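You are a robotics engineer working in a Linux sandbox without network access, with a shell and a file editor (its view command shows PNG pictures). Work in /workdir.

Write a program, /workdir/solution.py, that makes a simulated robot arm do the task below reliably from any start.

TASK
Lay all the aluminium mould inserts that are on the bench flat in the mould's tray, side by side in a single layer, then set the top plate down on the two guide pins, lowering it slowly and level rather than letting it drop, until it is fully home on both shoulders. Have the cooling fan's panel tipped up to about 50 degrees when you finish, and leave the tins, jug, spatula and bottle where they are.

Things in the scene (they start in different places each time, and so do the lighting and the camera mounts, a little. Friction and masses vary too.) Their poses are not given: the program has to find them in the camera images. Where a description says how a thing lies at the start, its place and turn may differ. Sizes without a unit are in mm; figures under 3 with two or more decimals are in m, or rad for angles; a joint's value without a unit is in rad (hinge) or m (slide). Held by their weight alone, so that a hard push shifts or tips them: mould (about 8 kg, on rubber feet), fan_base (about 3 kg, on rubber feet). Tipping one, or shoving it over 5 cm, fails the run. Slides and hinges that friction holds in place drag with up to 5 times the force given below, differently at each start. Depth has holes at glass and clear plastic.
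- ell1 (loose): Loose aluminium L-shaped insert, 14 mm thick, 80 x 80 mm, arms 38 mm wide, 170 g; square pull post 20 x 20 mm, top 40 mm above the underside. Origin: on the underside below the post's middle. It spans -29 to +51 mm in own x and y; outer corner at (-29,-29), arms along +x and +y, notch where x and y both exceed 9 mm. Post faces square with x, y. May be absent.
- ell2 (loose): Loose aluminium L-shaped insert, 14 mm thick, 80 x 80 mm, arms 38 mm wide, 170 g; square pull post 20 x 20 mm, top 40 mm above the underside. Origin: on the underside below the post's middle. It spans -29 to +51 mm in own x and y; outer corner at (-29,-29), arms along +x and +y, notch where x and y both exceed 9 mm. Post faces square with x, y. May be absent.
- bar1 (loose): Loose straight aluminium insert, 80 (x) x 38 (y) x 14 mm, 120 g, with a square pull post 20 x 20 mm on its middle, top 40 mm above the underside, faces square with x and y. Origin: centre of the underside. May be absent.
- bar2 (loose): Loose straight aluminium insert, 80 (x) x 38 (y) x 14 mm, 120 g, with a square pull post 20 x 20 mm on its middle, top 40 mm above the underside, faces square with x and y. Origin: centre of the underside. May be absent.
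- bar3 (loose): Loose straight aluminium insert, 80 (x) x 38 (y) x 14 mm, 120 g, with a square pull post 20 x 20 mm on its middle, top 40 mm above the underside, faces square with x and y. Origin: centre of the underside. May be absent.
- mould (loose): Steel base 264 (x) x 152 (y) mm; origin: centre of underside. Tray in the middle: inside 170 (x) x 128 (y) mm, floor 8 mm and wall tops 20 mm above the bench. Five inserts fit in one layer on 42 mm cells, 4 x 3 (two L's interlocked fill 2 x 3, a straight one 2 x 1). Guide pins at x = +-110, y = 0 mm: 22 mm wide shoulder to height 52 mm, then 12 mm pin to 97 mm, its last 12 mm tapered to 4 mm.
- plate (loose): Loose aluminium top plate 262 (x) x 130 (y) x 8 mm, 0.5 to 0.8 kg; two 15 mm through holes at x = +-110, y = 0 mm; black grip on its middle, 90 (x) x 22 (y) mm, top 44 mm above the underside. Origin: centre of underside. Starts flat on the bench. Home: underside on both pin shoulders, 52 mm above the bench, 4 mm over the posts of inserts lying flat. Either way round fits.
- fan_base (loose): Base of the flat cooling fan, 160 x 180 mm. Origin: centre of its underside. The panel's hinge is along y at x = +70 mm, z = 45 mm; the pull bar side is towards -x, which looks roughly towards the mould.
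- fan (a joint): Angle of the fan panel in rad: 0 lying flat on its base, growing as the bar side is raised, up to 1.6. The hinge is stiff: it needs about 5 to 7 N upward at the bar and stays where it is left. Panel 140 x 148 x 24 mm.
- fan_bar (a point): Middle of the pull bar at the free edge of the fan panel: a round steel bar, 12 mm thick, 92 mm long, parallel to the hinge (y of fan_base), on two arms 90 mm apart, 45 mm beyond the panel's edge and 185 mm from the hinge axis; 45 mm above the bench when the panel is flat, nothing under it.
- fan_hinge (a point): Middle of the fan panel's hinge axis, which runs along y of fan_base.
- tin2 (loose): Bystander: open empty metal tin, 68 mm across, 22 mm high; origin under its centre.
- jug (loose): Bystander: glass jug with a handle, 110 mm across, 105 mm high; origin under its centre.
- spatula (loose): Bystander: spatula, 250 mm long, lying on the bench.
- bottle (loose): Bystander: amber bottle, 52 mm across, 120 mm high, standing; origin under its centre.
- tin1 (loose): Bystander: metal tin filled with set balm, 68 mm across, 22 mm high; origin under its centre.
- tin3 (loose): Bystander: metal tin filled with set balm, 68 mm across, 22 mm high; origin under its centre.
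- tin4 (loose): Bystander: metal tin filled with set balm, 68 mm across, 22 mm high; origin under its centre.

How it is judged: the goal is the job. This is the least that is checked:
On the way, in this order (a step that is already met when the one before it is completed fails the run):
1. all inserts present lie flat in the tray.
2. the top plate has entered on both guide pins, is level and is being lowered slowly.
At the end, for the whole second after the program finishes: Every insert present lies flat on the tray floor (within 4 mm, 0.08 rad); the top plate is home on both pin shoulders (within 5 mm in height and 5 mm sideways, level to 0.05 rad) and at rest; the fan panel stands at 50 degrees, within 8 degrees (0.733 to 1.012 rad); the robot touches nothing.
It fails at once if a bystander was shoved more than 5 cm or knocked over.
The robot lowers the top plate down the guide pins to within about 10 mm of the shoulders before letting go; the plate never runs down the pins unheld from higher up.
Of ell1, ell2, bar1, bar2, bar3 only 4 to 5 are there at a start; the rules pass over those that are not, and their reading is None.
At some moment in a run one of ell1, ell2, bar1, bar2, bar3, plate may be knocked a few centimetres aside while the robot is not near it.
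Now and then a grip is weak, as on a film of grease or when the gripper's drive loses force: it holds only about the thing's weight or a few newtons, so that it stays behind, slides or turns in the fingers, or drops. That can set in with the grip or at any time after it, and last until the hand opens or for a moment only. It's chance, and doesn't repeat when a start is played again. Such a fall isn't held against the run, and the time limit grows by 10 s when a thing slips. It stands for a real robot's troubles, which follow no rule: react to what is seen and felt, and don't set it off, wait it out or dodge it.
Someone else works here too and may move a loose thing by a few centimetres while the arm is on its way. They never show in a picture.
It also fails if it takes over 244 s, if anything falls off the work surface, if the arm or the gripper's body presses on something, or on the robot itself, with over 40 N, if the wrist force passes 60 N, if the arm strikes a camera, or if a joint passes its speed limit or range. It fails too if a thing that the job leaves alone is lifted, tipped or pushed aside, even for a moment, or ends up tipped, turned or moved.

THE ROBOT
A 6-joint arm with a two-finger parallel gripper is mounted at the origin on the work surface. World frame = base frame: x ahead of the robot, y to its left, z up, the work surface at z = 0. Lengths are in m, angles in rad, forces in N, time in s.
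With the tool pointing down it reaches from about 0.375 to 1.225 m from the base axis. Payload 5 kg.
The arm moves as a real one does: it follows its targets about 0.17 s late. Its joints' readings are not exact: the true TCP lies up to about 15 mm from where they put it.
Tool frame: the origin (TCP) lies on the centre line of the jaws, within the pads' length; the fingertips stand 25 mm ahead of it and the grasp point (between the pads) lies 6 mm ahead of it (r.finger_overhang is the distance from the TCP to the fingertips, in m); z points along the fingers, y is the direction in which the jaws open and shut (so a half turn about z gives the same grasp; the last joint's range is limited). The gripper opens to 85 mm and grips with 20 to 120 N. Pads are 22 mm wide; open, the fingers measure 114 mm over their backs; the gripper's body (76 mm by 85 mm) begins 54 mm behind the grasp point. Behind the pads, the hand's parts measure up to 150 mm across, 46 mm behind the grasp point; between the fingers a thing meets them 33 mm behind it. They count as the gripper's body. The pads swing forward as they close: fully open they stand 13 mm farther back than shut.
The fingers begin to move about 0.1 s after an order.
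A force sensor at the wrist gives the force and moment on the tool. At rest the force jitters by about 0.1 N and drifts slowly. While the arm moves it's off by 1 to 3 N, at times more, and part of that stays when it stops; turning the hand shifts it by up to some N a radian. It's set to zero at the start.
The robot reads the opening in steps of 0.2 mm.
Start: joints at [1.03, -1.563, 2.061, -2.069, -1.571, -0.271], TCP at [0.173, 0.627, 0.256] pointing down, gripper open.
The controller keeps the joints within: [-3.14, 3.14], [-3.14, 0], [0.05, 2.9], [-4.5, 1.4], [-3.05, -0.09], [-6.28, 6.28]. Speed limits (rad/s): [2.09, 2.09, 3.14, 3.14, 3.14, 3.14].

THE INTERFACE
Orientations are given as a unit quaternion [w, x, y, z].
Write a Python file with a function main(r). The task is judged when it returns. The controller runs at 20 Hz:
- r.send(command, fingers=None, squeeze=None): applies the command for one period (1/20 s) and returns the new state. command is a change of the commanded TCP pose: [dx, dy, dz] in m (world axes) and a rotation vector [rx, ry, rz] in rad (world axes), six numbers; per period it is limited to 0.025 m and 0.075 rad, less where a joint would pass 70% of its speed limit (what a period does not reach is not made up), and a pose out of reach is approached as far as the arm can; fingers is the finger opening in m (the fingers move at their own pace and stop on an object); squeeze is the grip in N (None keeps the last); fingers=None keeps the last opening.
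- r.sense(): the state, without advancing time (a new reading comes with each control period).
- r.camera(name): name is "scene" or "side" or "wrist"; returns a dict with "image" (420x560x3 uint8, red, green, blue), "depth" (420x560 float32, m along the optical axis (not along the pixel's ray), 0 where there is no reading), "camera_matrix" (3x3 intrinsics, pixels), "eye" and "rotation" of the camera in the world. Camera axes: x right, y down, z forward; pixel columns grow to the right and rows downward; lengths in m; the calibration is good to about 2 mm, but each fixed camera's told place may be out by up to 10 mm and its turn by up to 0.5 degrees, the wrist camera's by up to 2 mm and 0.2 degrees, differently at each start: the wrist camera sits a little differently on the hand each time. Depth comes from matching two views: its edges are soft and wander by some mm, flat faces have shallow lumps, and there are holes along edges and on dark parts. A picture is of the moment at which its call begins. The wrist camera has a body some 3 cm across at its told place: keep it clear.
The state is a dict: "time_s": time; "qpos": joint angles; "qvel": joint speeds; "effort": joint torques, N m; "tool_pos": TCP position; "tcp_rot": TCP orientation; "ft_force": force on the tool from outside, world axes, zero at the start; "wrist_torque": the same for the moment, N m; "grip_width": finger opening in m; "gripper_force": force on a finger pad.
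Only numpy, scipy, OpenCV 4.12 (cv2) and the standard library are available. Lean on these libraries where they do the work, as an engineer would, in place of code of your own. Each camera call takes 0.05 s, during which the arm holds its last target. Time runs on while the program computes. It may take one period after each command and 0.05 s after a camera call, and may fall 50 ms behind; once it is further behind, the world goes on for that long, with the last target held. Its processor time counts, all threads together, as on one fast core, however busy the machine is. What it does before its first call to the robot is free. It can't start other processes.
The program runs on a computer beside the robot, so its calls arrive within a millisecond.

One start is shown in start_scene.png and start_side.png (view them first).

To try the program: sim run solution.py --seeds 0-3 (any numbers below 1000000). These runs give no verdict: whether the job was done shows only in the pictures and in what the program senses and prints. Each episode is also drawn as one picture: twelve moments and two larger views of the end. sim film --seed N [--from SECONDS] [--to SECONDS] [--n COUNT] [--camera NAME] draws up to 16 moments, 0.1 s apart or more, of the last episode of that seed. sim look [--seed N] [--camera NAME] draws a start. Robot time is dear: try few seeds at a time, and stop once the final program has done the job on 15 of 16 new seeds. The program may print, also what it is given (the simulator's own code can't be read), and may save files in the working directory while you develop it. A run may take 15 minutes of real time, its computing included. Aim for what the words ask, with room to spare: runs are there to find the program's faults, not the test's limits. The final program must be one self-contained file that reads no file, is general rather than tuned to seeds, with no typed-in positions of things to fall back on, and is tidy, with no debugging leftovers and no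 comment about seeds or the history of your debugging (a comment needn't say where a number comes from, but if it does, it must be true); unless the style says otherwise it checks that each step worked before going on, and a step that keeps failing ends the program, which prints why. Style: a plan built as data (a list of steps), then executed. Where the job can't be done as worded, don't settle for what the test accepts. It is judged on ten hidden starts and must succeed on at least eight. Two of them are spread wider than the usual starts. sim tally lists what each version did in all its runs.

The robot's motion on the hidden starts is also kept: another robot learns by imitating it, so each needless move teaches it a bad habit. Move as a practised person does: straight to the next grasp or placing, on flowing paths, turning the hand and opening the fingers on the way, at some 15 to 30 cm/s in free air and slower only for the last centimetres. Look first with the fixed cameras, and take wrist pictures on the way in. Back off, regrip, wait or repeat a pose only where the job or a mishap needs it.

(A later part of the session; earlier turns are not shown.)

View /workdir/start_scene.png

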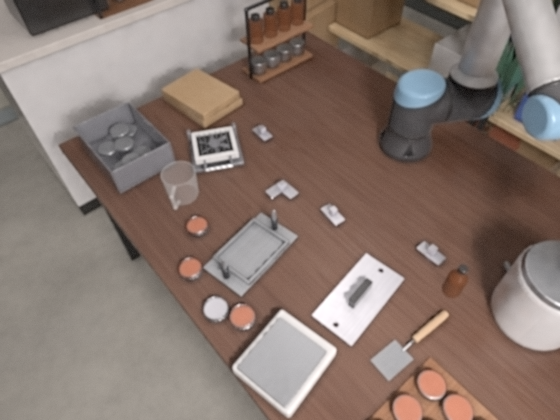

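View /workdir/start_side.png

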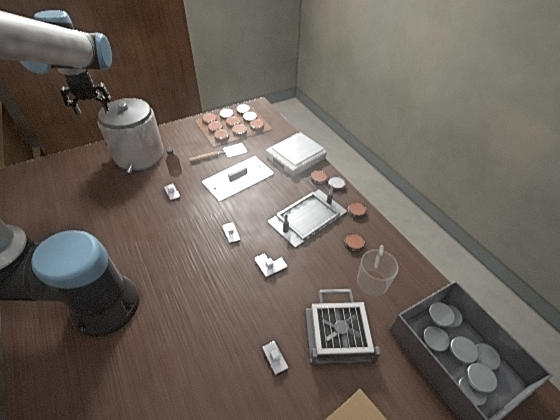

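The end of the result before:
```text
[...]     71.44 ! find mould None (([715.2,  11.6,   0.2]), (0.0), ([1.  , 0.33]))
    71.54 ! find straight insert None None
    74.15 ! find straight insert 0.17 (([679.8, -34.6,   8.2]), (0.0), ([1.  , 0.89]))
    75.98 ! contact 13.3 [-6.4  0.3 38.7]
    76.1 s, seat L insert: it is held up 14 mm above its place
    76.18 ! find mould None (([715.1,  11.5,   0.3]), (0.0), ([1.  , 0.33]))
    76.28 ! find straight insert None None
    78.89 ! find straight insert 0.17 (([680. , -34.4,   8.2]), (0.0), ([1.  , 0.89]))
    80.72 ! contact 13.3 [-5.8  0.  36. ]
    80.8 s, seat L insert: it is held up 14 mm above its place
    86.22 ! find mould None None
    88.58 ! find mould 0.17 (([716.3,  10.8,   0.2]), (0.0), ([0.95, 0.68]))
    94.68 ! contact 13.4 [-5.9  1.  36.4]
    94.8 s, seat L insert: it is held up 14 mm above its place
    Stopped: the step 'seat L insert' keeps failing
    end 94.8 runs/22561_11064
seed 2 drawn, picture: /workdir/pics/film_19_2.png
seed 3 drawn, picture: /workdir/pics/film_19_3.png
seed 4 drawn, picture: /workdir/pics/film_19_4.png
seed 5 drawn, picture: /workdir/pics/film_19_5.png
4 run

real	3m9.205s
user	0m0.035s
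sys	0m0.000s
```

```bash
cd /workdir; ls -la runs/*.log; grep -v 'seen' runs/22561_11064.log | awk '$1>20 && $1<53' | cut -c1-150
```

View /workdir/pics/film_19_5.png

View /workdir/pics/film_19_4.png

```text
-rw-r--r-- 1 agent agent 25494 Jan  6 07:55 runs/22139_6599.log
-rw-r--r-- 1 agent agent 10947 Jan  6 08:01 runs/22492_11066.log
-rw-r--r-- 1 agent agent 12824 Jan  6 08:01 runs/22511_11062.log
-rw-r--r-- 1 agent agent 34084 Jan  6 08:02 runs/22561_11064.log
20.73    grip [1.   0.61] 0.45 [ 0.1  0.  42.1] [ 0.011 -0.001] -1.564 28 19.4
20.73    mould (([716.2,  11.4,   0.4]), (0.1031), ([546., -25., 150.]))
20.73       in tray straight insert [1.   0.44] 0.72 0.6
20.73       in tray L insert [0. 0.] 2.98 1.1
20.98    grip [1.   0.56] 0.45 [ 0.3  0.  42.2] [ 0.003 -0.003] -1.563 28 19.4
20.98    mould (([716.2,  10.9,   0.2]), (0.1018), ([601.,   7., 156.]))
20.98       in tray straight insert [1.   0.48] 0.67 1.0
20.98       in tray L insert [1.   0.29] 0.63 1.7
21.23    grip [1.   0.52] 0.46 [ 0.2 -0.1 42.2] [ 0.007 -0.002] -1.566 28 19.4
21.23    mould (([716.2,  11.1,   0.2]), (0.1026), ([648.,  35., 143.]))
21.23       in tray straight insert [1.   0.07] 2.24 1.5
21.23       in tray L insert [1.   0.66] 0.3 1.7
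21.48    grip [1.   0.61] 0.44 [ 0.3  0.1 42.2] [0.007 0.   ] -1.563 28 19.4
21.48    mould (([716.1,  11.2,   0.2]), (0.1034), ([668.,  46., 104.]))
21.48       in tray straight insert [1.   0.22] 1.67 1.3
21.48       in tray L insert [1.   0.21] 0.72 1.1
21.73    grip [1.   0.61] 0.45 [ 0.3 -0.2 42.3] [0.005 0.001] -1.563 28 19.4
21.73    mould (([716. ,  11.1,   0.9]), (0.1016), ([670.,  48.,  76.]))
21.73       in tray straight insert [1.   0.07] 2.24 1.9
21.73       in tray L insert [1.  0.1] 1.49 1.5
22.73    confirm [1.   0.74] 0.48 [670.   48.5   8.2] 0.004
22.73 step pick L insert 2
25.33 step seat L insert 
26.18    grip [1.   0.57] 0.3 [ 0.1 -0.2 42.3] [0.    0.002] 3.141 28 19.4
26.18    mould (([715.8,  11.4,   0.2]), (0.1023), ([531., -16., 137.]))
26.18       in tray straight insert [1.   0.15] 1.61 1.0
26.18       in tray L insert [0. 0.] 2.98 1.1
26.18       in tray straight insert [1.   0.41] 0.74 1.1
26.43    grip [1.   0.59] 0.29 [ 0.1 -0.2 42.3] [0.001 0.003] 3.14 28 19.4
26.43    mould (([716.1,  11.4,   0.1]), (0.1063), ([571.,  -5., 156.]))
26.43       in tray straight insert [0.94 0.63] 0.45 0.6
26.43       in tray L insert [1.   0.16] 1.62 2.4
26.43       in tray straight insert [1.   0.85] 0.42 1.0
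26.68    grip [1.   0.59] 0.29 [ 0.1 -0.2 42.3] [0.001 0.001] 3.139 28 19.4
26.68    mould (([716.4,  11.2,   0.3]), (0.1059), ([616.,   7., 159.]))
26.68       in tray straight insert [1.   0.56] 0.5 0.6
26.68       in tray L insert [0.98 0.66] 0.32 0.9
26.68       in tray straight insert [1. 1.] 0.38 1.1
26.93    grip [1.   0.57] 0.3 [ 0.  -0.1 42.4] [0.001 0.001] -3.141 28 19.4
26.93    mould (([716.5,  11.2,   0.3]), (0.103), ([661.,  20., 160.]))
26.93       in tray straight insert [1.   0.22] 1.11 0.8
26.93       in tray L insert [1.   0.72] 0.29 0.8
26.93       in tray straight insert [1.   0.91] 0.41 1.2
27.18    grip [1.  0.6] 0.29 [ 0.1 -0.2 42.3] [ 0.002 -0.   ] 3.141 28 19.4
27.18    mould (([716.4,  11.2,   0.2]), (0.1041), ([706.,  32., 162.]))
27.18       in tray straight insert [0. 0.] 2.98 0.4
27.18       in tray L insert [1.   0.74] 0.28 0.5
27.18       in tray straight insert [1.   0.33] 0.8 1.4
27.43    grip [1.  0.6] 0.3 [ 0.  -0.1 42.3] [0.003 0.   ] 3.139 28 19.4
27.43    mould (([716.1,  11.1,   0.3]), (0.1044), ([747.,  43., 160.]))
27.43       in tray straight insert [1.   0.06] 2.84 1.4
27.43       in tray L insert [1.   0.34] 0.5 0.7
27.43       in tray straight insert [0. 0.] 2.98 1.4
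27.68    grip [1.   0.62] 0.3 [ 0.  -0.1 42.3] [0.001 0.002] 3.14 28 19.4
27.68    mould (([716.1,  11.3,   0.2]), (0.1029), ([764.,  48., 135.]))
27.68       in tray straight insert [0. 0.] 2.98 1.5
27.68       in tray L insert [1.   0.19] 0.72 0.8
27.68       in tray straight insert [0. 0.] 2.98 1.4
27.93    grip [1.   0.62] 0.28 [ 0.  -0.2 42.4] [0.001 0.001] -3.141 28 19.4
27.93    mould (([715.7,  11.4,   0. ]), (0.1035), ([765.,  48.,  97.]))
27.93       in tray straight insert [0. 0.] 2.98 0.4
27.93       in tray L insert [1.   0.25] 0.67 2.0
27.93       in tray straight insert [1.   0.06] 2.98 2.0
28.18    grip [1.   0.63] 0.29 [ 0.1 -0.2 42.4] [ 0.001 -0.001] 3.14 28 19.4
28.18    mould (([715.3,  11.5,   0.5]), (0.1033), ([765.,  49.,  71.]))
28.18       in tray straight insert [0. 0.] 2.98 2.7
28.18       in tray L insert [0.94 0.25] 0.56 1.1
28.18       in tray straight insert [1.   0.02] 2.63 1.3
28.98    confirm [1.   0.62] 0.31 [764.5  48.7   8.1] 0.001
28.98 step pick straight insert 2
32.13 step seat straight insert 
33.48    grip [1.   0.48] 0.9 [-0.4 -0.  42.2] [ 0.003 -0.004] -3.138 27 19.4
33.48    mould (([716.2,  10.9,   0.5]), (0.1046), ([591.,  45., 154.]))
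33.48       in tray straight insert [1.   0.41] 0.74 1.0
33.48       in tray L insert [0. 0.] 2.98 1.1
33.48       in tray L insert [0. 0.] 2.98 0.5
33.48       in tray straight insert [1.  0.8] 0.43 1.1
33.73    grip [1.   0.46] 0.9 [-0.5 -0.1 42.2] [0.004 0.   ] -3.138 27 19.4
33.73    mould (([716.8,  11.2,   0.3]), (0.1055), ([645.,  20., 160.]))
33.73       in tray straight insert [1.   0.89] 0.39 0.4
33.73       in tray L insert [1.   0.44] 0.49 0.8
33.73       in tray L insert [1.   0.26] 0.82 0.7
33.73       in tray straight insert [1.   0.81] 0.42 0.6
33.98    grip [1.   0.46] 0.84 [-0.5 -0.3 42.2] [0.003 0.003] -3.132 27 19.4
33.98    mould (([716.4,  11.1,   0.2]), (0.1037), ([672.,   8., 139.]))
33.98       in tray straight insert [1.   0.57] 0.5 0.9
33.98       in tray L insert [1.   0.85] 0.28 1.0
33.98       in tray L insert [1.   0.69] 0.3 0.6
33.98       in tray straight insert [1.  0.7] 0.45 1.2
34.23    grip [1.   0.52] 0.81 [-0.4 -0.1 42.2] [ 0.001 -0.007] -3.135 27 19.4
34.23    mould (([715.7,  11.3,   0.2]), (0.1037), ([675.,   7., 102.]))
34.23       in tray straight insert [1.   0.61] 0.52 1.2
34.23       in tray L insert [1.   0.84] 0.28 1.0
34.23       in tray L insert [1.   0.68] 0.3 0.3
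34.23       in tray straight insert [1.   0.63] 0.44 1.5
34.48    grip [1.   0.52] 0.86 [-0.5  0.  42.2] [0.004 0.002] -3.138 27 19.4
34.48    mould (([663. ,   5.9,   0.1]), (0.1027), ([675.,   7.,  73.]))
34.48       in tray straight insert [0.25 0.07] 2.44 2.2
34.48       in tray L insert [0.35 0.29] 2.24 1.0
34.48       in tray L insert [0.31 0.38] 2.24 0.5
34.48       in tray straight insert [1.   0.02] 2.41 1.5
34.75    grip [1.   0.52] 0.87 [-0.4 -0.1 42.3] [0.    0.001] -3.136 27 19.4
34.75    mould (([663. ,   5.9,   0. ]), (0.1024), ([674.,   7.,  63.]))
34.75       in tray straight insert [0. 0.] 2.98 1.2
34.75       in tray straight insert [0. 0.] 2.98 5.6
35.00    grip [1.  0.5] 0.86 [-0.5 -0.2 42.1] [0.006 0.004] -3.133 27 19.4
35.00    mould (([663. ,   6. ,  -0.1]), (0.1037), ([674.,   7.,  67.]))
35.00       in tray straight insert [0. 0.] 2.98 1.2
35.00       in tray straight insert [0. 0.] 2.98 5.0
35.25    grip [1.  0.5] 0.86 [-0.5 -0.1 42.2] [0.005 0.003] -3.135 27 19.4
35.25    mould (([663. ,   5.9,   0. ]), (0.1033), ([674.,   7.,  84.]))
35.25       in tray straight insert [0.25 0.07] 2.62 1.2
35.25       in tray straight insert [1.   0.04] 2.39 3.2
35.50    grip [1.  0.5] 0.8 [-0.5 -0.2 42.2] [ 0.003 -0.003] -3.134 27 19.4
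35.50    mould (([663.1,   5.7,   0.1]), (0.1058), ([674.,   7., 104.]))
35.50       in tray straight insert [0.5  0.07] 2.24 2.0
35.50       in tray straight insert [0.75 0.07] 2.24 4.4
35.75    grip [1.   0.52] 0.81 [-0.5 -0.2 42.2] [0.003 0.004] -3.136 27 19.4
35.75    mould (([663.7,   5.6,   0. ]), (0.1046), ([667.,   6., 126.]))
35.75       in tray straight insert [0.43 0.13] 2.24 2.6
35.75       in tray straight insert [0.33 0.22] 2.24 4.1
36.00    grip [1.  0.5] 0.82 [-0.6 -0.1 42.2] [0.003 0.001] -3.14 27 19.4
36.00    mould (([716.4,  11.1,   0.2]), (0.1034), ([639.,   3., 147.]))
36.00       in tray straight insert [1.   0.78] 0.44 0.6
36.00       in tray straight insert [1.   0.89] 0.43 1.2
36.00 step park straight insert 
36.38    grip [1.  0.5] 0.82 [-0.6 -0.1 42.2] [0.002 0.002] -3.137 31 19.4
36.38 step park straight insert 
36.88    grip [1.   0.52] 0.86 [-3.  -0.2 41.3] [0.08  0.004] -3.133 28 19.4
37.12    grip [1.  0.5] 0.89 [-3.  -0.2 41.3] [0.081 0.003] -3.134 28 19.4
37.38    grip [1.   0.52] 0.82 [-3.  -0.1 41.3] [ 0.082 -0.002] -3.135 28 19.4
37.62    grip [1.  0.5] 0.85 [-2.9 -0.3 41.3] [ 0.079 -0.002] -3.122 28 19.4
37.88    grip [1.   0.48] 0.83 [-3.  -0.3 41.2] [0.08  0.003] -3.13 28 19.4
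38.12    grip [1.   0.52] 0.81 [-3.  -0.2 41.2] [ 0.079 -0.   ] -3.133 28 19.4
38.38    grip [1.   0.52] 0.86 [-2.9 -0.4 41.3] [0.079 0.006] -3.127 28 19.4
38.62    grip [1.   0.52] 0.86 [-2.9 -0.2 41.3] [ 0.079 -0.003] -3.131 28 19.4
40.08 step pick L insert 3
43.46 step seat L insert 
43.81    grip [1.   0.41] 0.33 [-0.2 -0.2 42.2] [ 0.003 -0.001] -1.573 30 19.4
43.81    mould (([714.7,  11.6,   0.5]), (0.1038), ([750., -17.,  56.]))
43.81       in tray straight insert [1.  0.7] 0.43 1.8
43.81       in tray straight insert [0. 0.] 2.98 1.2
44.06    grip [1.   0.59] 0.28 [-0.   0.  42.2] [ 0.003 -0.002] -1.573 30 19.4
44.06    mould (([714.9,  11.5,   0.3]), (0.1028), ([750., -17.,  73.]))
44.06       in tray straight insert [1.  0.7] 0.41 2.0
44.06       in tray straight insert [0. 0.] 2.98 1.2
44.31    grip [1.  0.6] 0.28 [ 0.   0.2 42.2] [ 0.003 -0.001] -1.573 30 19.4
44.31    mould (([715.1,  11.4,   0.1]), (0.1034), ([750., -17.,  93.]))
44.31       in tray straight insert [1.  0.7] 0.42 1.9
44.31       in tray straight insert [1.   0.04] 2.74 4.0
44.56    grip [1.   0.62] 0.28 [-0.1  0.3 42.3] [ 0.003 -0.   ] -1.573 30 19.4
44.56    mould (([715.4,  11.4,   0.2]), (0.1024), ([750., -17., 113.]))
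44.56       in tray straight insert [1.  0.7] 0.43 1.8
44.56       in tray straight insert [1.   0.09] 2.78 6.2
44.81    grip [1.   0.62] 0.28 [-0.   0.3 42.3] [0.002 0.   ] -1.573 30 19.4
44.81    mould (([715.8,  11.4,   0.2]), (0.102), ([750., -17., 133.]))
44.81       in tray straight insert [1.  0.7] 0.43 1.4
44.81       in tray straight insert [1.   0.17] 2.24 3.6
45.06    grip [1.   0.56] 0.29 [-0.1  0.2 42.3] [ 0.003 -0.001] -1.572 30 19.4
45.06    mould (([716.3,  11.4,   0.2]), (0.1032), ([750., -17., 153.]))
45.06       in tray straight insert [1.   0.72] 0.44 0.9
45.06       in tray straight insert [1.   0.24] 2.24 1.2
45.31    grip [1.   0.57] 0.29 [-0.1  0.3 42.3] [ 0.    -0.002] -1.574 30 19.4
45.31    mould (([716.6,  11.3,   0.2]), (0.1047), ([750., -17., 170.]))
45.31       in tray straight insert [1.   0.72] 0.44 0.8
45.31       in tray straight insert [1.  0.3] 0.82 1.3
45.56    grip [1.   0.54] 0.33 [-0.1  0.4 42.2] [ 0.002 -0.002] -1.57 30 19.4
45.56    mould (([716.4,  11.2,   0.2]), (0.1044), ([753., -17., 175.]))
45.56       in tray straight insert [1.   0.69] 0.45 1.1
45.56       in tray straight insert [1.   0.19] 1.23 2.7
45.81    grip [1.   0.56] 0.28 [-0.2  0.4 42.3] [ 0.002 -0.001] -1.573 30 19.4
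45.81    mould (([716.5,  11.1,   0.2]), (0.1039), ([756., -16., 173.]))
45.81       in tray straight insert [1.   0.69] 0.47 1.1
45.81       in tray straight insert [1.   0.07] 2.81 1.6
46.06    grip [1.   0.59] 0.28 [-0.2  0.2 42.3] [0.002 0.   ] -1.572 30 19.4
46.06    mould (([716.5,  11.3,   0.2]), (0.1031), ([759., -16., 171.]))
46.06       in tray straight insert [1.   0.61] 0.49 1.1
46.06       in tray straight insert [0. 0.] 2.98 1.3
46.31    grip [1.   0.56] 0.29 [-0.1  0.4 42.3] [ 0.    -0.001] -1.576 30 19.4
46.31    mould (([716.4,  11.2,   0.3]), (0.1028), ([763., -16., 169.]))
46.31       in tray straight insert [1.   0.37] 0.72 1.7
46.31       in tray straight insert [0. 0.] 2.98 1.3
46.56    grip [1.  0.6] 0.29 [-0.2  0.3 42.3] [ 0.    -0.001] -1.57 30 19.4
46.56    mould (([716.4,  10.9,   0.2]), (0.1027), ([766., -15., 167.]))
46.56       in tray straight insert [1.   0.13] 2.66 4.0
46.56       in tray straight insert [0. 0.] 2.98 1.3
46.81    grip [0.97 0.57] 0.29 [-0.1  0.2 42.3] [0.001 0.   ] -1.572 30 19.4
46.81    mould (([716.4,  11. ,   0.4]), (0.104), ([770., -15., 165.]))
46.81       in tray straight insert [0. 0.] 2.98 1.7
46.81       in tray straight insert [0. 0.] 2.98 1.3
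47.06    grip [1.   0.62] 0.28 [-0.2  0.3 42.3] [ 0. -0.] -1.571 30 19.4
47.06    mould (([716.4,  11.2,   0.2]), (0.1031), ([773., -15., 150.]))
47.06       in tray straight insert [0. 0.] 2.98 1.7
47.06       in tray straight insert [1.   0.02] 2.6 4.1
47.31    grip [1.   0.62] 0.28 [-0.2  0.3 42.3] [0.002 0.   ] -1.572 30 19.4
47.31    mould (([716. ,  11.2,   0.4]), (0.1027), ([773., -15., 115.]))
47.31       in tray straight insert [1.   0.04] 2.24 5.6
47.31       in tray straight insert [1.   0.06] 2.24 1.8
47.56    grip [1.  0.6] 0.28 [-0.2  0.3 42.3] [ 0.001 -0.002] -1.569 30 19.4
47.56    mould (([715.6,  11.4,   0.4]), (0.1032), ([773., -15.,  81.]))
47.56       in tray straight insert [1.   0.02] 2.98 1.8
47.56       in tray straight insert [0. 0.] 2.98 1.3
47.81 ! contact 13.4 [-7.7 -1.7 34. ]
47.91    grip [1.  0.6] 0.28 [-0.2 -0.3 42. ] [0.004 0.014] -1.575 36 19.4
48.01    mould (([715.2,  11.5,   0.4]), (0.1019), ([774., -15.,  64.]))
48.01       in tray straight insert [1.   0.02] 2.24 1.8
48.01       in tray straight insert [0. 0.] 2.98 2.9
48.01 ! find mould None (([715.2,  11.5,   0.4]), (0.0), ([1.  , 0.33]))
48.11    mould (([715.2,  11.4,   0.3]), (0.1031), ([773., -15.,  64.]))
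48.11       in tray straight insert [1.   0.02] 2.24 1.8
48.11       in tray straight insert [0. 0.] 2.98 1.3
48.11 ! find straight insert None None
50.72    mould (([717.2,  11. ,   0.2]), (0.1066), ([640., -38., 169.]))
50.72       in tray straight insert [1.   0.89] 0.38 0.9
50.72       in tray straight insert [1.   0.78] 0.4 0.6
50.72 ! find straight insert 0.17 (([680. , -34.5,   8.2]), (0.0), ([1.  , 0.89]))
50.72 step seat L insert 
51.09    grip [1.   0.56] 0.32 [-0.2  0.3 42.2] [0.002 0.001] -1.572 30 19.4
51.09    mould (([717.3,  11.1,   0.2]), (0.1088), ([644., -37., 172.]))
51.09       in tray straight insert [1.   0.89] 0.38 1.0
51.09       in tray straight insert [1.   0.74] 0.41 0.7
51.34    grip [1.   0.59] 0.3 [-0.3  0.3 42.2] [ 0.005 -0.   ] -1.571 30 19.4
51.34    mould (([717.2,  11.1,   0.2]), (0.1064), ([680., -31., 173.]))
51.34       in tray straight insert [1.   0.59] 0.59 0.7
51.34       in tray straight insert [1.   0.56] 0.63 0.7
51.59    grip [1.   0.59] 0.28 [-0.1  0.3 42.2] [ 0.002 -0.001] -1.574 30 19.4
51.59    mould (([716.5,  11. ,   0.3]), (0.1037), ([738., -21., 167.]))
51.59       in tray straight insert [0. 0.] 2.98 0.7
51.59       in tray straight insert [0.73 0.2 ] 0.98 1.9
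51.84    grip [1.   0.62] 0.29 [-0.3  0.2 42.2] [0.004 0.001] -1.571 30 19.4
51.84    mould (([716.3,  11.2,   0.2]), (0.1039), ([769., -15., 143.]))
51.84       in tray straight insert [0. 0.] 2.98 0.7
51.84       in tray straight insert [1.   0.06] 2.38 1.0
52.09    grip [1.   0.62] 0.28 [-0.2  0.3 42.2] [0.004 0.   ] -1.572 30 19.4
52.09    mould (([715.9,  11.2,   0.1]), (0.1032), ([772., -15., 105.]))
52.09       in tray straight insert [1.   0.09] 2.3 6.9
52.09       in tray straight insert [1.   0.02] 2.73 4.7
52.34    grip [1.   0.62] 0.28 [-0.2  0.3 42.2] [0.003 0.001] -1.568 30 19.4
52.34    mould (([715.6,  11.6,   0.3]), (0.1024), ([772., -15.,  74.]))
52.34       in tray straight insert [1.   0.02] 2.61 0.9
52.34       in tray straight insert [0. 0.] 2.98 0.7
52.54 ! contact 13.3 [-4.2  0.5 37.8]
52.64    grip [1.  0.6] 0.28 [-0.4 -0.5 41.8] [0.008 0.021] -1.576 38 19.4
52.74    mould (([715.2,  11.7,   0. ]), (0.1014), ([774., -15.,  64.]))
52.74       in tray straight insert [0. 0.] 2.24 4.0
52.74       in tray straight insert [0. 0.] 2.98 1.7
52.74 ! find mould None (([715.2,  11.7,   0. ]), (0.0), ([1.  , 0.32]))
52.84    mould (([715.2,  11.5,   0.3]), (0.1029), ([773., -15.,  64.]))
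52.84       in tray straight insert [0. 0.] 2.98 1.9
52.84       in tray straight insert [0. 0.] 2.98 0.7
52.84 ! find straight insert None None
```

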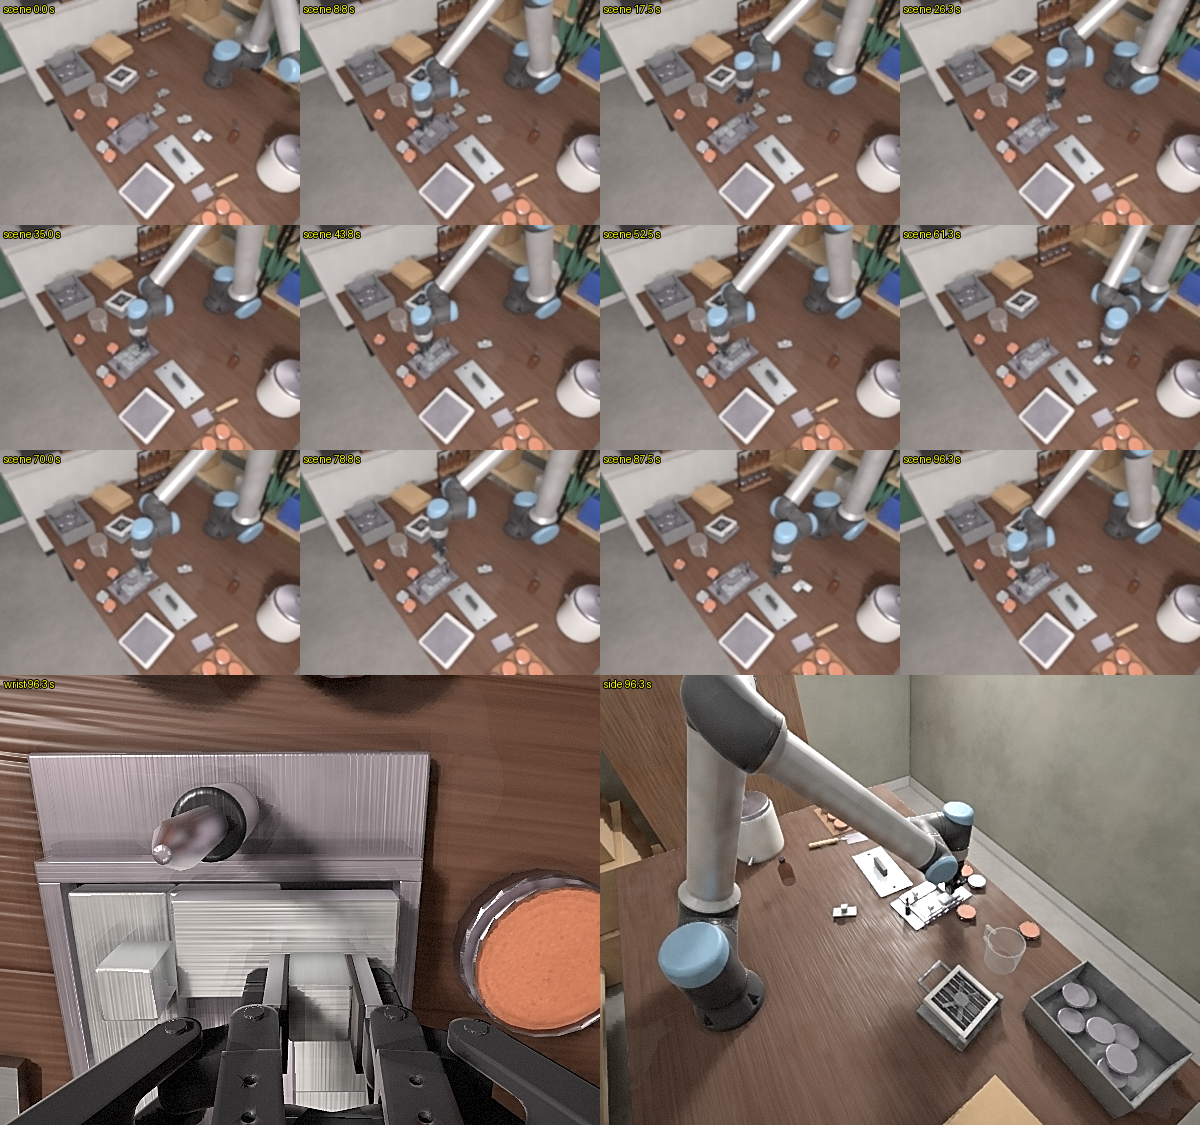

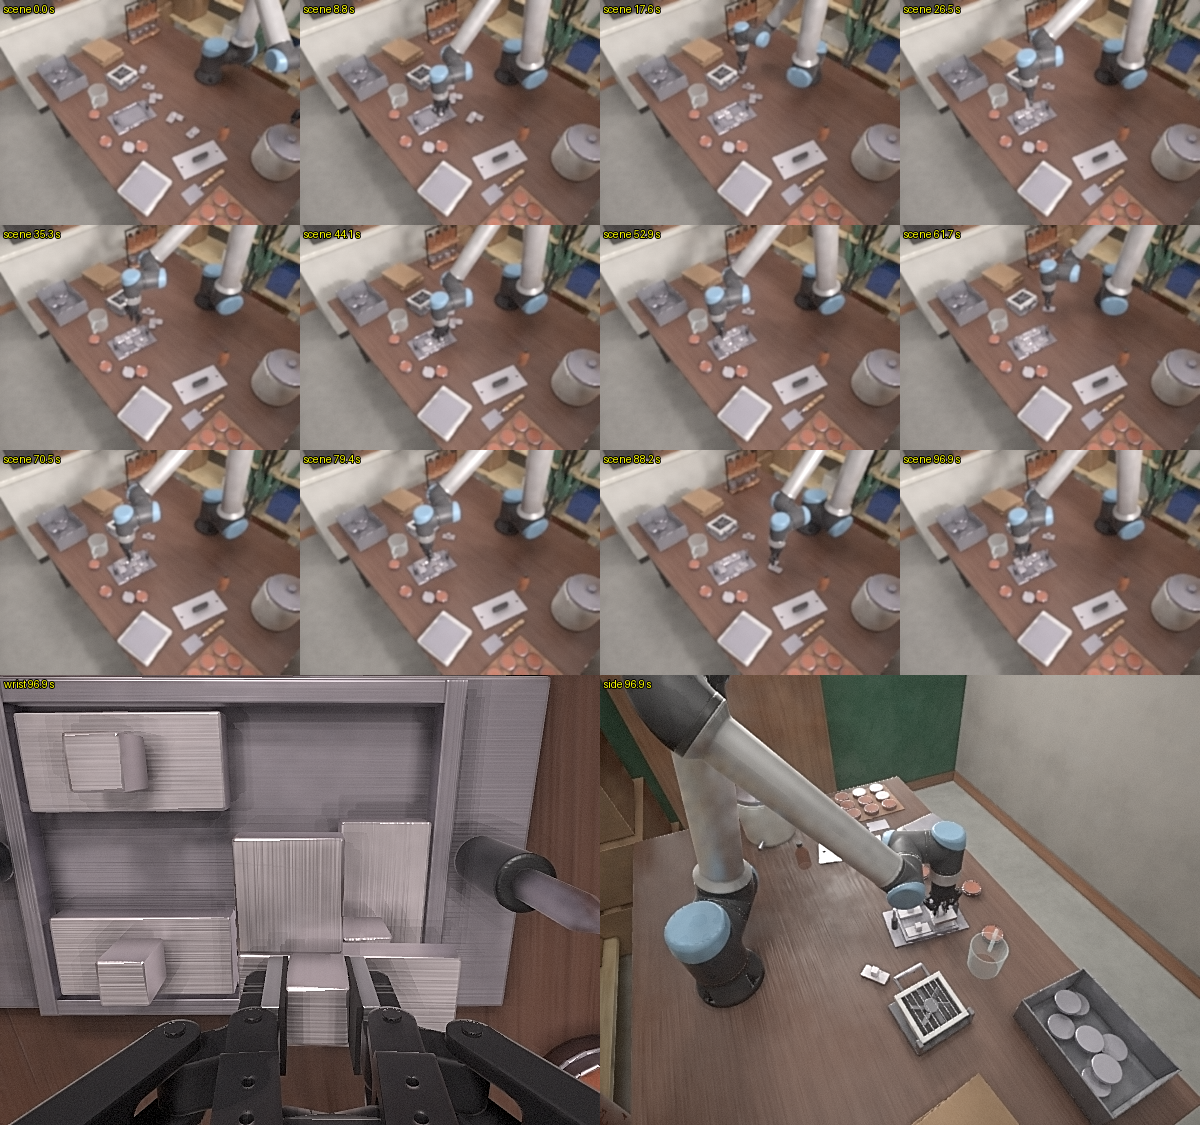

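```bash
cd /workdir; awk '$1<11' runs/22492_11066.log | cut -c1-140;  awk '$1>28 && $1<40' runs/22492_11066.log | grep -v tray| cut -c1-140; cat > pl.py <<'E'
import pickle,sys,numpy as np
np.set_printoptions(precision=1,suppress=True,linewidth=200)
L=pickle.load(open(sys.argv[1],'rb'));a,b=map(float,sys.argv[2:4])
for c,f,s in L:
    if a<s['time_s']<b:print(round(s['time_s'],2),s['tool_pos']*1e3,s['ft_force'],(s['wrist_torque']*100),round(s['grip_width']*1e3,1),round(s['gripper_force'],1),f)
E
python3 pl.py runs/22492_11066.pkl 3.9 5.2
```

```text
0.15 merit plate 2.37 [0.405 0.344]
0.15 merit fan 2.29 [ 0.483 -0.464]
0.15 merit mould 1.88 [ 0.619 -0.089]
0.15 merit straight insert 2.25 [ 0.408 -0.223]
0.15 merit L insert 2.15 [0.485 0.52 ]
0.15 merit straight insert 2.01 [0.429 0.055]
0.15 merit straight insert 1.89 [0.528 0.054]
0.15 merit straight insert 0.84 [0.938 0.271]
0.15 step pick L insert 3
2.24    seen (([485.9, 514.5,  -0.2]), (2.76), (0.011)) [272. 593. 275.]
2.49    seen (([485.6, 514.5,  -0.1]), (2.763), (0.006)) [332. 573. 265.]
2.74    seen (([472.8, 535.9,  -0.1]), (2.766), (0.006)) [384. 554. 239.]
2.99    seen (([472.3, 535.5,  -0. ]), (2.766), (0.002)) [424. 540. 192.]
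3.24    seen (([471.9, 535.1,   0.1]), (2.768), (0.004)) [456. 536. 139.]
3.49    seen (([471.7, 535. ,   0.1]), (2.767), (0.006)) [470. 535.  93.]
4.39 step seat L insert 
5.29    mould None
5.29 ! find L insert None (([472.4, 534.4,   0. ]), (0.0), ([1.  , 0.97]))
5.29 step pick L insert 3
5.67    seen (([472.4, 534.6,   0. ]), (2.77), (0.003)) [486. 485.  97.]
5.92    seen (([472.4, 534.6,   0.1]), (2.767), (0.003)) [481. 504. 103.]
6.17    seen (([472.4, 534.6,   0. ]), (2.767), (0.005)) [474. 530.  93.]
6.42    seen (([472.4, 534.7,   0. ]), (2.775), (0.002)) [472. 534.  72.]
7.17 step seat L insert 
9.52    grip [1.   0.59] 0.28 [ 0.7  0.1 45.6] [-0.035  0.001] -1.572 35 19.2
9.52    mould None
9.77    grip [1.  0.6] 0.29 [ 0.7  0.1 45.6] [-0.033  0.001] -1.573 35 19.2
9.77    mould (([612.3, -94.4,   0.4]), (0.0373), ([619.,  41., 151.]))
10.02    grip [1.   0.57] 0.3 [ 0.7 -0.1 45.7] [-0.033  0.002] -1.569 35 19.2
10.02    mould (([611.7, -94.4,   0.3]), (0.0358), ([635., -19., 159.]))
10.27    grip [1.   0.53] 0.3 [ 0.8  0.2 45.6] [-0.03   0.002] -1.573 35 19.2
10.27    mould (([610.8, -94. ,   0.2]), (0.037), ([641., -55., 148.]))
10.52    grip [1.  0.6] 0.28 [ 0.8  0.1 45.7] [-0.034  0.001] -1.573 35 19.2
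10.52    mould (([610.7, -93.8,   0.3]), (0.0368), ([641., -61., 113.]))
10.77    grip [1.  0.6] 0.28 [ 0.8  0.2 45.6] [-0.033  0.001] -1.569 35 19.2
10.77    mould (([609.8, -93.9,   0.3]), (0.0364), ([640., -61.,  81.]))
28.17    confirm [1.   0.72] 0.5 [ 549.4 -116.9    8.2] 0.011
28.17 step pick plate 2
30.27    seen None [438. 223. 117.]
30.52    seen (([382.3, 404.1,   0.1]), (0.852), (0.002)) [418. 284. 112.]
30.92    mould None
30.92 ! find plate None (([381.7, 404.3,  -0.1]), (0.0), ([0.98, 0.51]))
30.92 step pick plate 2
31.30    seen (([381.9, 404.2,  -0.1]), (0.863), (0.001)) [398. 345. 101.]
31.55    seen (([381.8, 404.4,  -0.1]), (0.865), (0.0)) [390. 377. 114.]
31.80    seen (([381.4, 403.5,  -0.1]), (0.864), (0.0)) [383. 401. 101.]
32.05    seen (([381.1, 403.4,  -0.1]), (0.866), (0.001)) [382. 404.  77.]
32.95 step lower plate 
35.55    grip [0.94 0.31] 0.49 [-0.5 -0.4 38.5] [-0.001  0.002] -3.138 69 21.0
35.55    mould (([612.1, -95.2,   0.2]), (0.0332), ([523.,  99., 174.]))
35.80    grip [0.94 0.33] 0.49 [-0.5 -0.3 38.4] [-0.001  0.001] -3.138 69 21.0
35.80    mould (([ 613.6, -147.7,   -0.5]), (0.0334), ([550.,  40., 170.]))
36.06    grip [0.93 0.28] 0.49 [-0.5 -0.3 38.4] [0.    0.001] -3.138 69 21.0
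36.06    mould (([611.6, -94. ,   0.6]), (0.0348), ([571.,  -9., 167.]))
36.31    grip [0.94 0.33] 0.49 [-0.4 -0.4 38.5] [-0.001  0.002] -3.139 69 21.0
36.31    mould None
36.56    grip [0.94 0.34] 0.49 [-0.4 -0.3 38.5] [-0.001  0.   ] -3.14 69 21.0
36.56    mould None
36.81    grip [0.94 0.31] 0.49 [-0.4 -0.3 38.5] [-0.001  0.002] -3.139 69 21.0
36.81    mould None
39.41 ! unconfirmed ['L insert', 'straight insert']
39.66    confirm [1.   0.45] 0.49 [611.3 -93.8  52. ] 0.001
39.66 ! home [-0.3  0.2  0. ] 0.0
39.66 step pick fan 3
3.94 [471.7 535.1  47.6] [-0.1  0.4  0.2] [ 3.2  0.1 -0.1] 37.9 0.0 0.038
3.99 [471.7 535.   44.7] [ 0.4 -0.4 -0.1] [ 3.6 -1.  -0.5] 37.9 0.0 0.038
4.04 [471.7 535.   42.2] [ 0.5 -0.5 -0.1] [ 2.8 -0.8 -0.1] 37.9 0.0 0.038
4.09 [471.7 535.   40.2] [0.  0.  0.1] [ 3.9 -0.4 -0.1] 37.9 0.0 0.038
4.14 [471.6 535.   38.6] [ 0.3 -0.3 -0.6] [ 2.1 -0.3 -0.3] 37.9 0.0 0.0
4.19 [471.6 535.   37.5] [ 0.3  0.1 -0.5] [ 2.2 -0.5  0. ] 37.9 0.0 0.0
4.24 [471.6 535.   36.8] [ 0.4 -0.1 -0.4] [ 2.8  0.1 -0.2] 32.0 0.0 0.0
4.29 [471.7 535.   36.4] [ 0.5 -0.2 -0.1] [ 3.4 -1.1  0.6] 24.7 0.0 0.0
4.34 [471.8 535.1  36.4] [2.2 0.6 1.5] [ 25.3 -43.2   0.2] 19.4 28.5 0.0
4.39 [471.9 535.1  36.3] [-1.6 -1.5  6.4] [-29.3  45.3  -0.6] 19.4 29.6 0.0
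4.44 [471.9 535.2  36.3] [-1.4 -1.3  5.8] [-28.6  39.6   0.6] 19.4 29.5 0.0
4.49 [471.8 535.1  36.4] [ 0.2  0.1 -1.2] [ 3.9 -6.1  1. ] 19.4 28.6 0.0
4.54 [471.6 535.   36.8] [-0.3  0.2 -2.4] [ 3.1  0.3 -0. ] 19.4 28.5 0.0
4.59 [471.5 534.9  38.1] [ 0.2 -0.2 -1.6] [ 1.4  1.  -0.3] 19.8 13.5 0.0
4.64 [471.5 534.9  40.4] [-0.8  0.6 -1.9] [5.  4.8 0. ] 19.8 11.7 0.0
4.69 [471.5 534.9  43.8] [ 0.3  0.1 -1.5] [ 3.7  1.2 -0. ] 19.8 10.3 0.0
4.74 [471.5 534.8  48.2] [-0.1  0.3 -2.1] [7.  4.1 0.1] 19.8 8.8 0.0
4.79 [471.7 534.5  53.5] [-0.2  0.3 -1.9] [13.3  9.7 -0.9] 19.8 6.6 0.0
4.84 [472.1 533.4  59.4] [-0.4  1.4 -2. ] [13.5  2.5 -0.6] 18.2 0.0 0.0
4.89 [472.9 531.1  65.4] [-0.   2.2 -0.6] [16.5  3.1 -0.4] 10.1 0.0 0.0
4.94 [474.1 527.4  71.1] [-1.2  1.  -0.5] [14.7  3.7  0.4] 2.1 0.0 0.038
4.99 [475.7 522.5  76.1] [-0.8  0.4 -0.1] [10.   2.2 -0.1] 0.0 0.0 0.038
5.04 [477.5 516.6  80.3] [ 0.3  0.5 -0.2] [ 8.7  1.3 -0.3] 6.1 0.0 0.038
5.09 [479.4 510.2  83.5] [-0.1 -1.   0.4] [ 1.5 -0.3 -0.1] 13.3 0.0 0.038
5.14 [481.3 503.8  85.8] [ 0.2 -0.4  0.6] [-2.9 -1.7 -0.3] 20.8 0.0 0.038
5.19 [483.  498.   87.5] [ 0.1 -0.6  0.8] [-6.1 -3.6  0.8] 28.3 0.0 0.038
```

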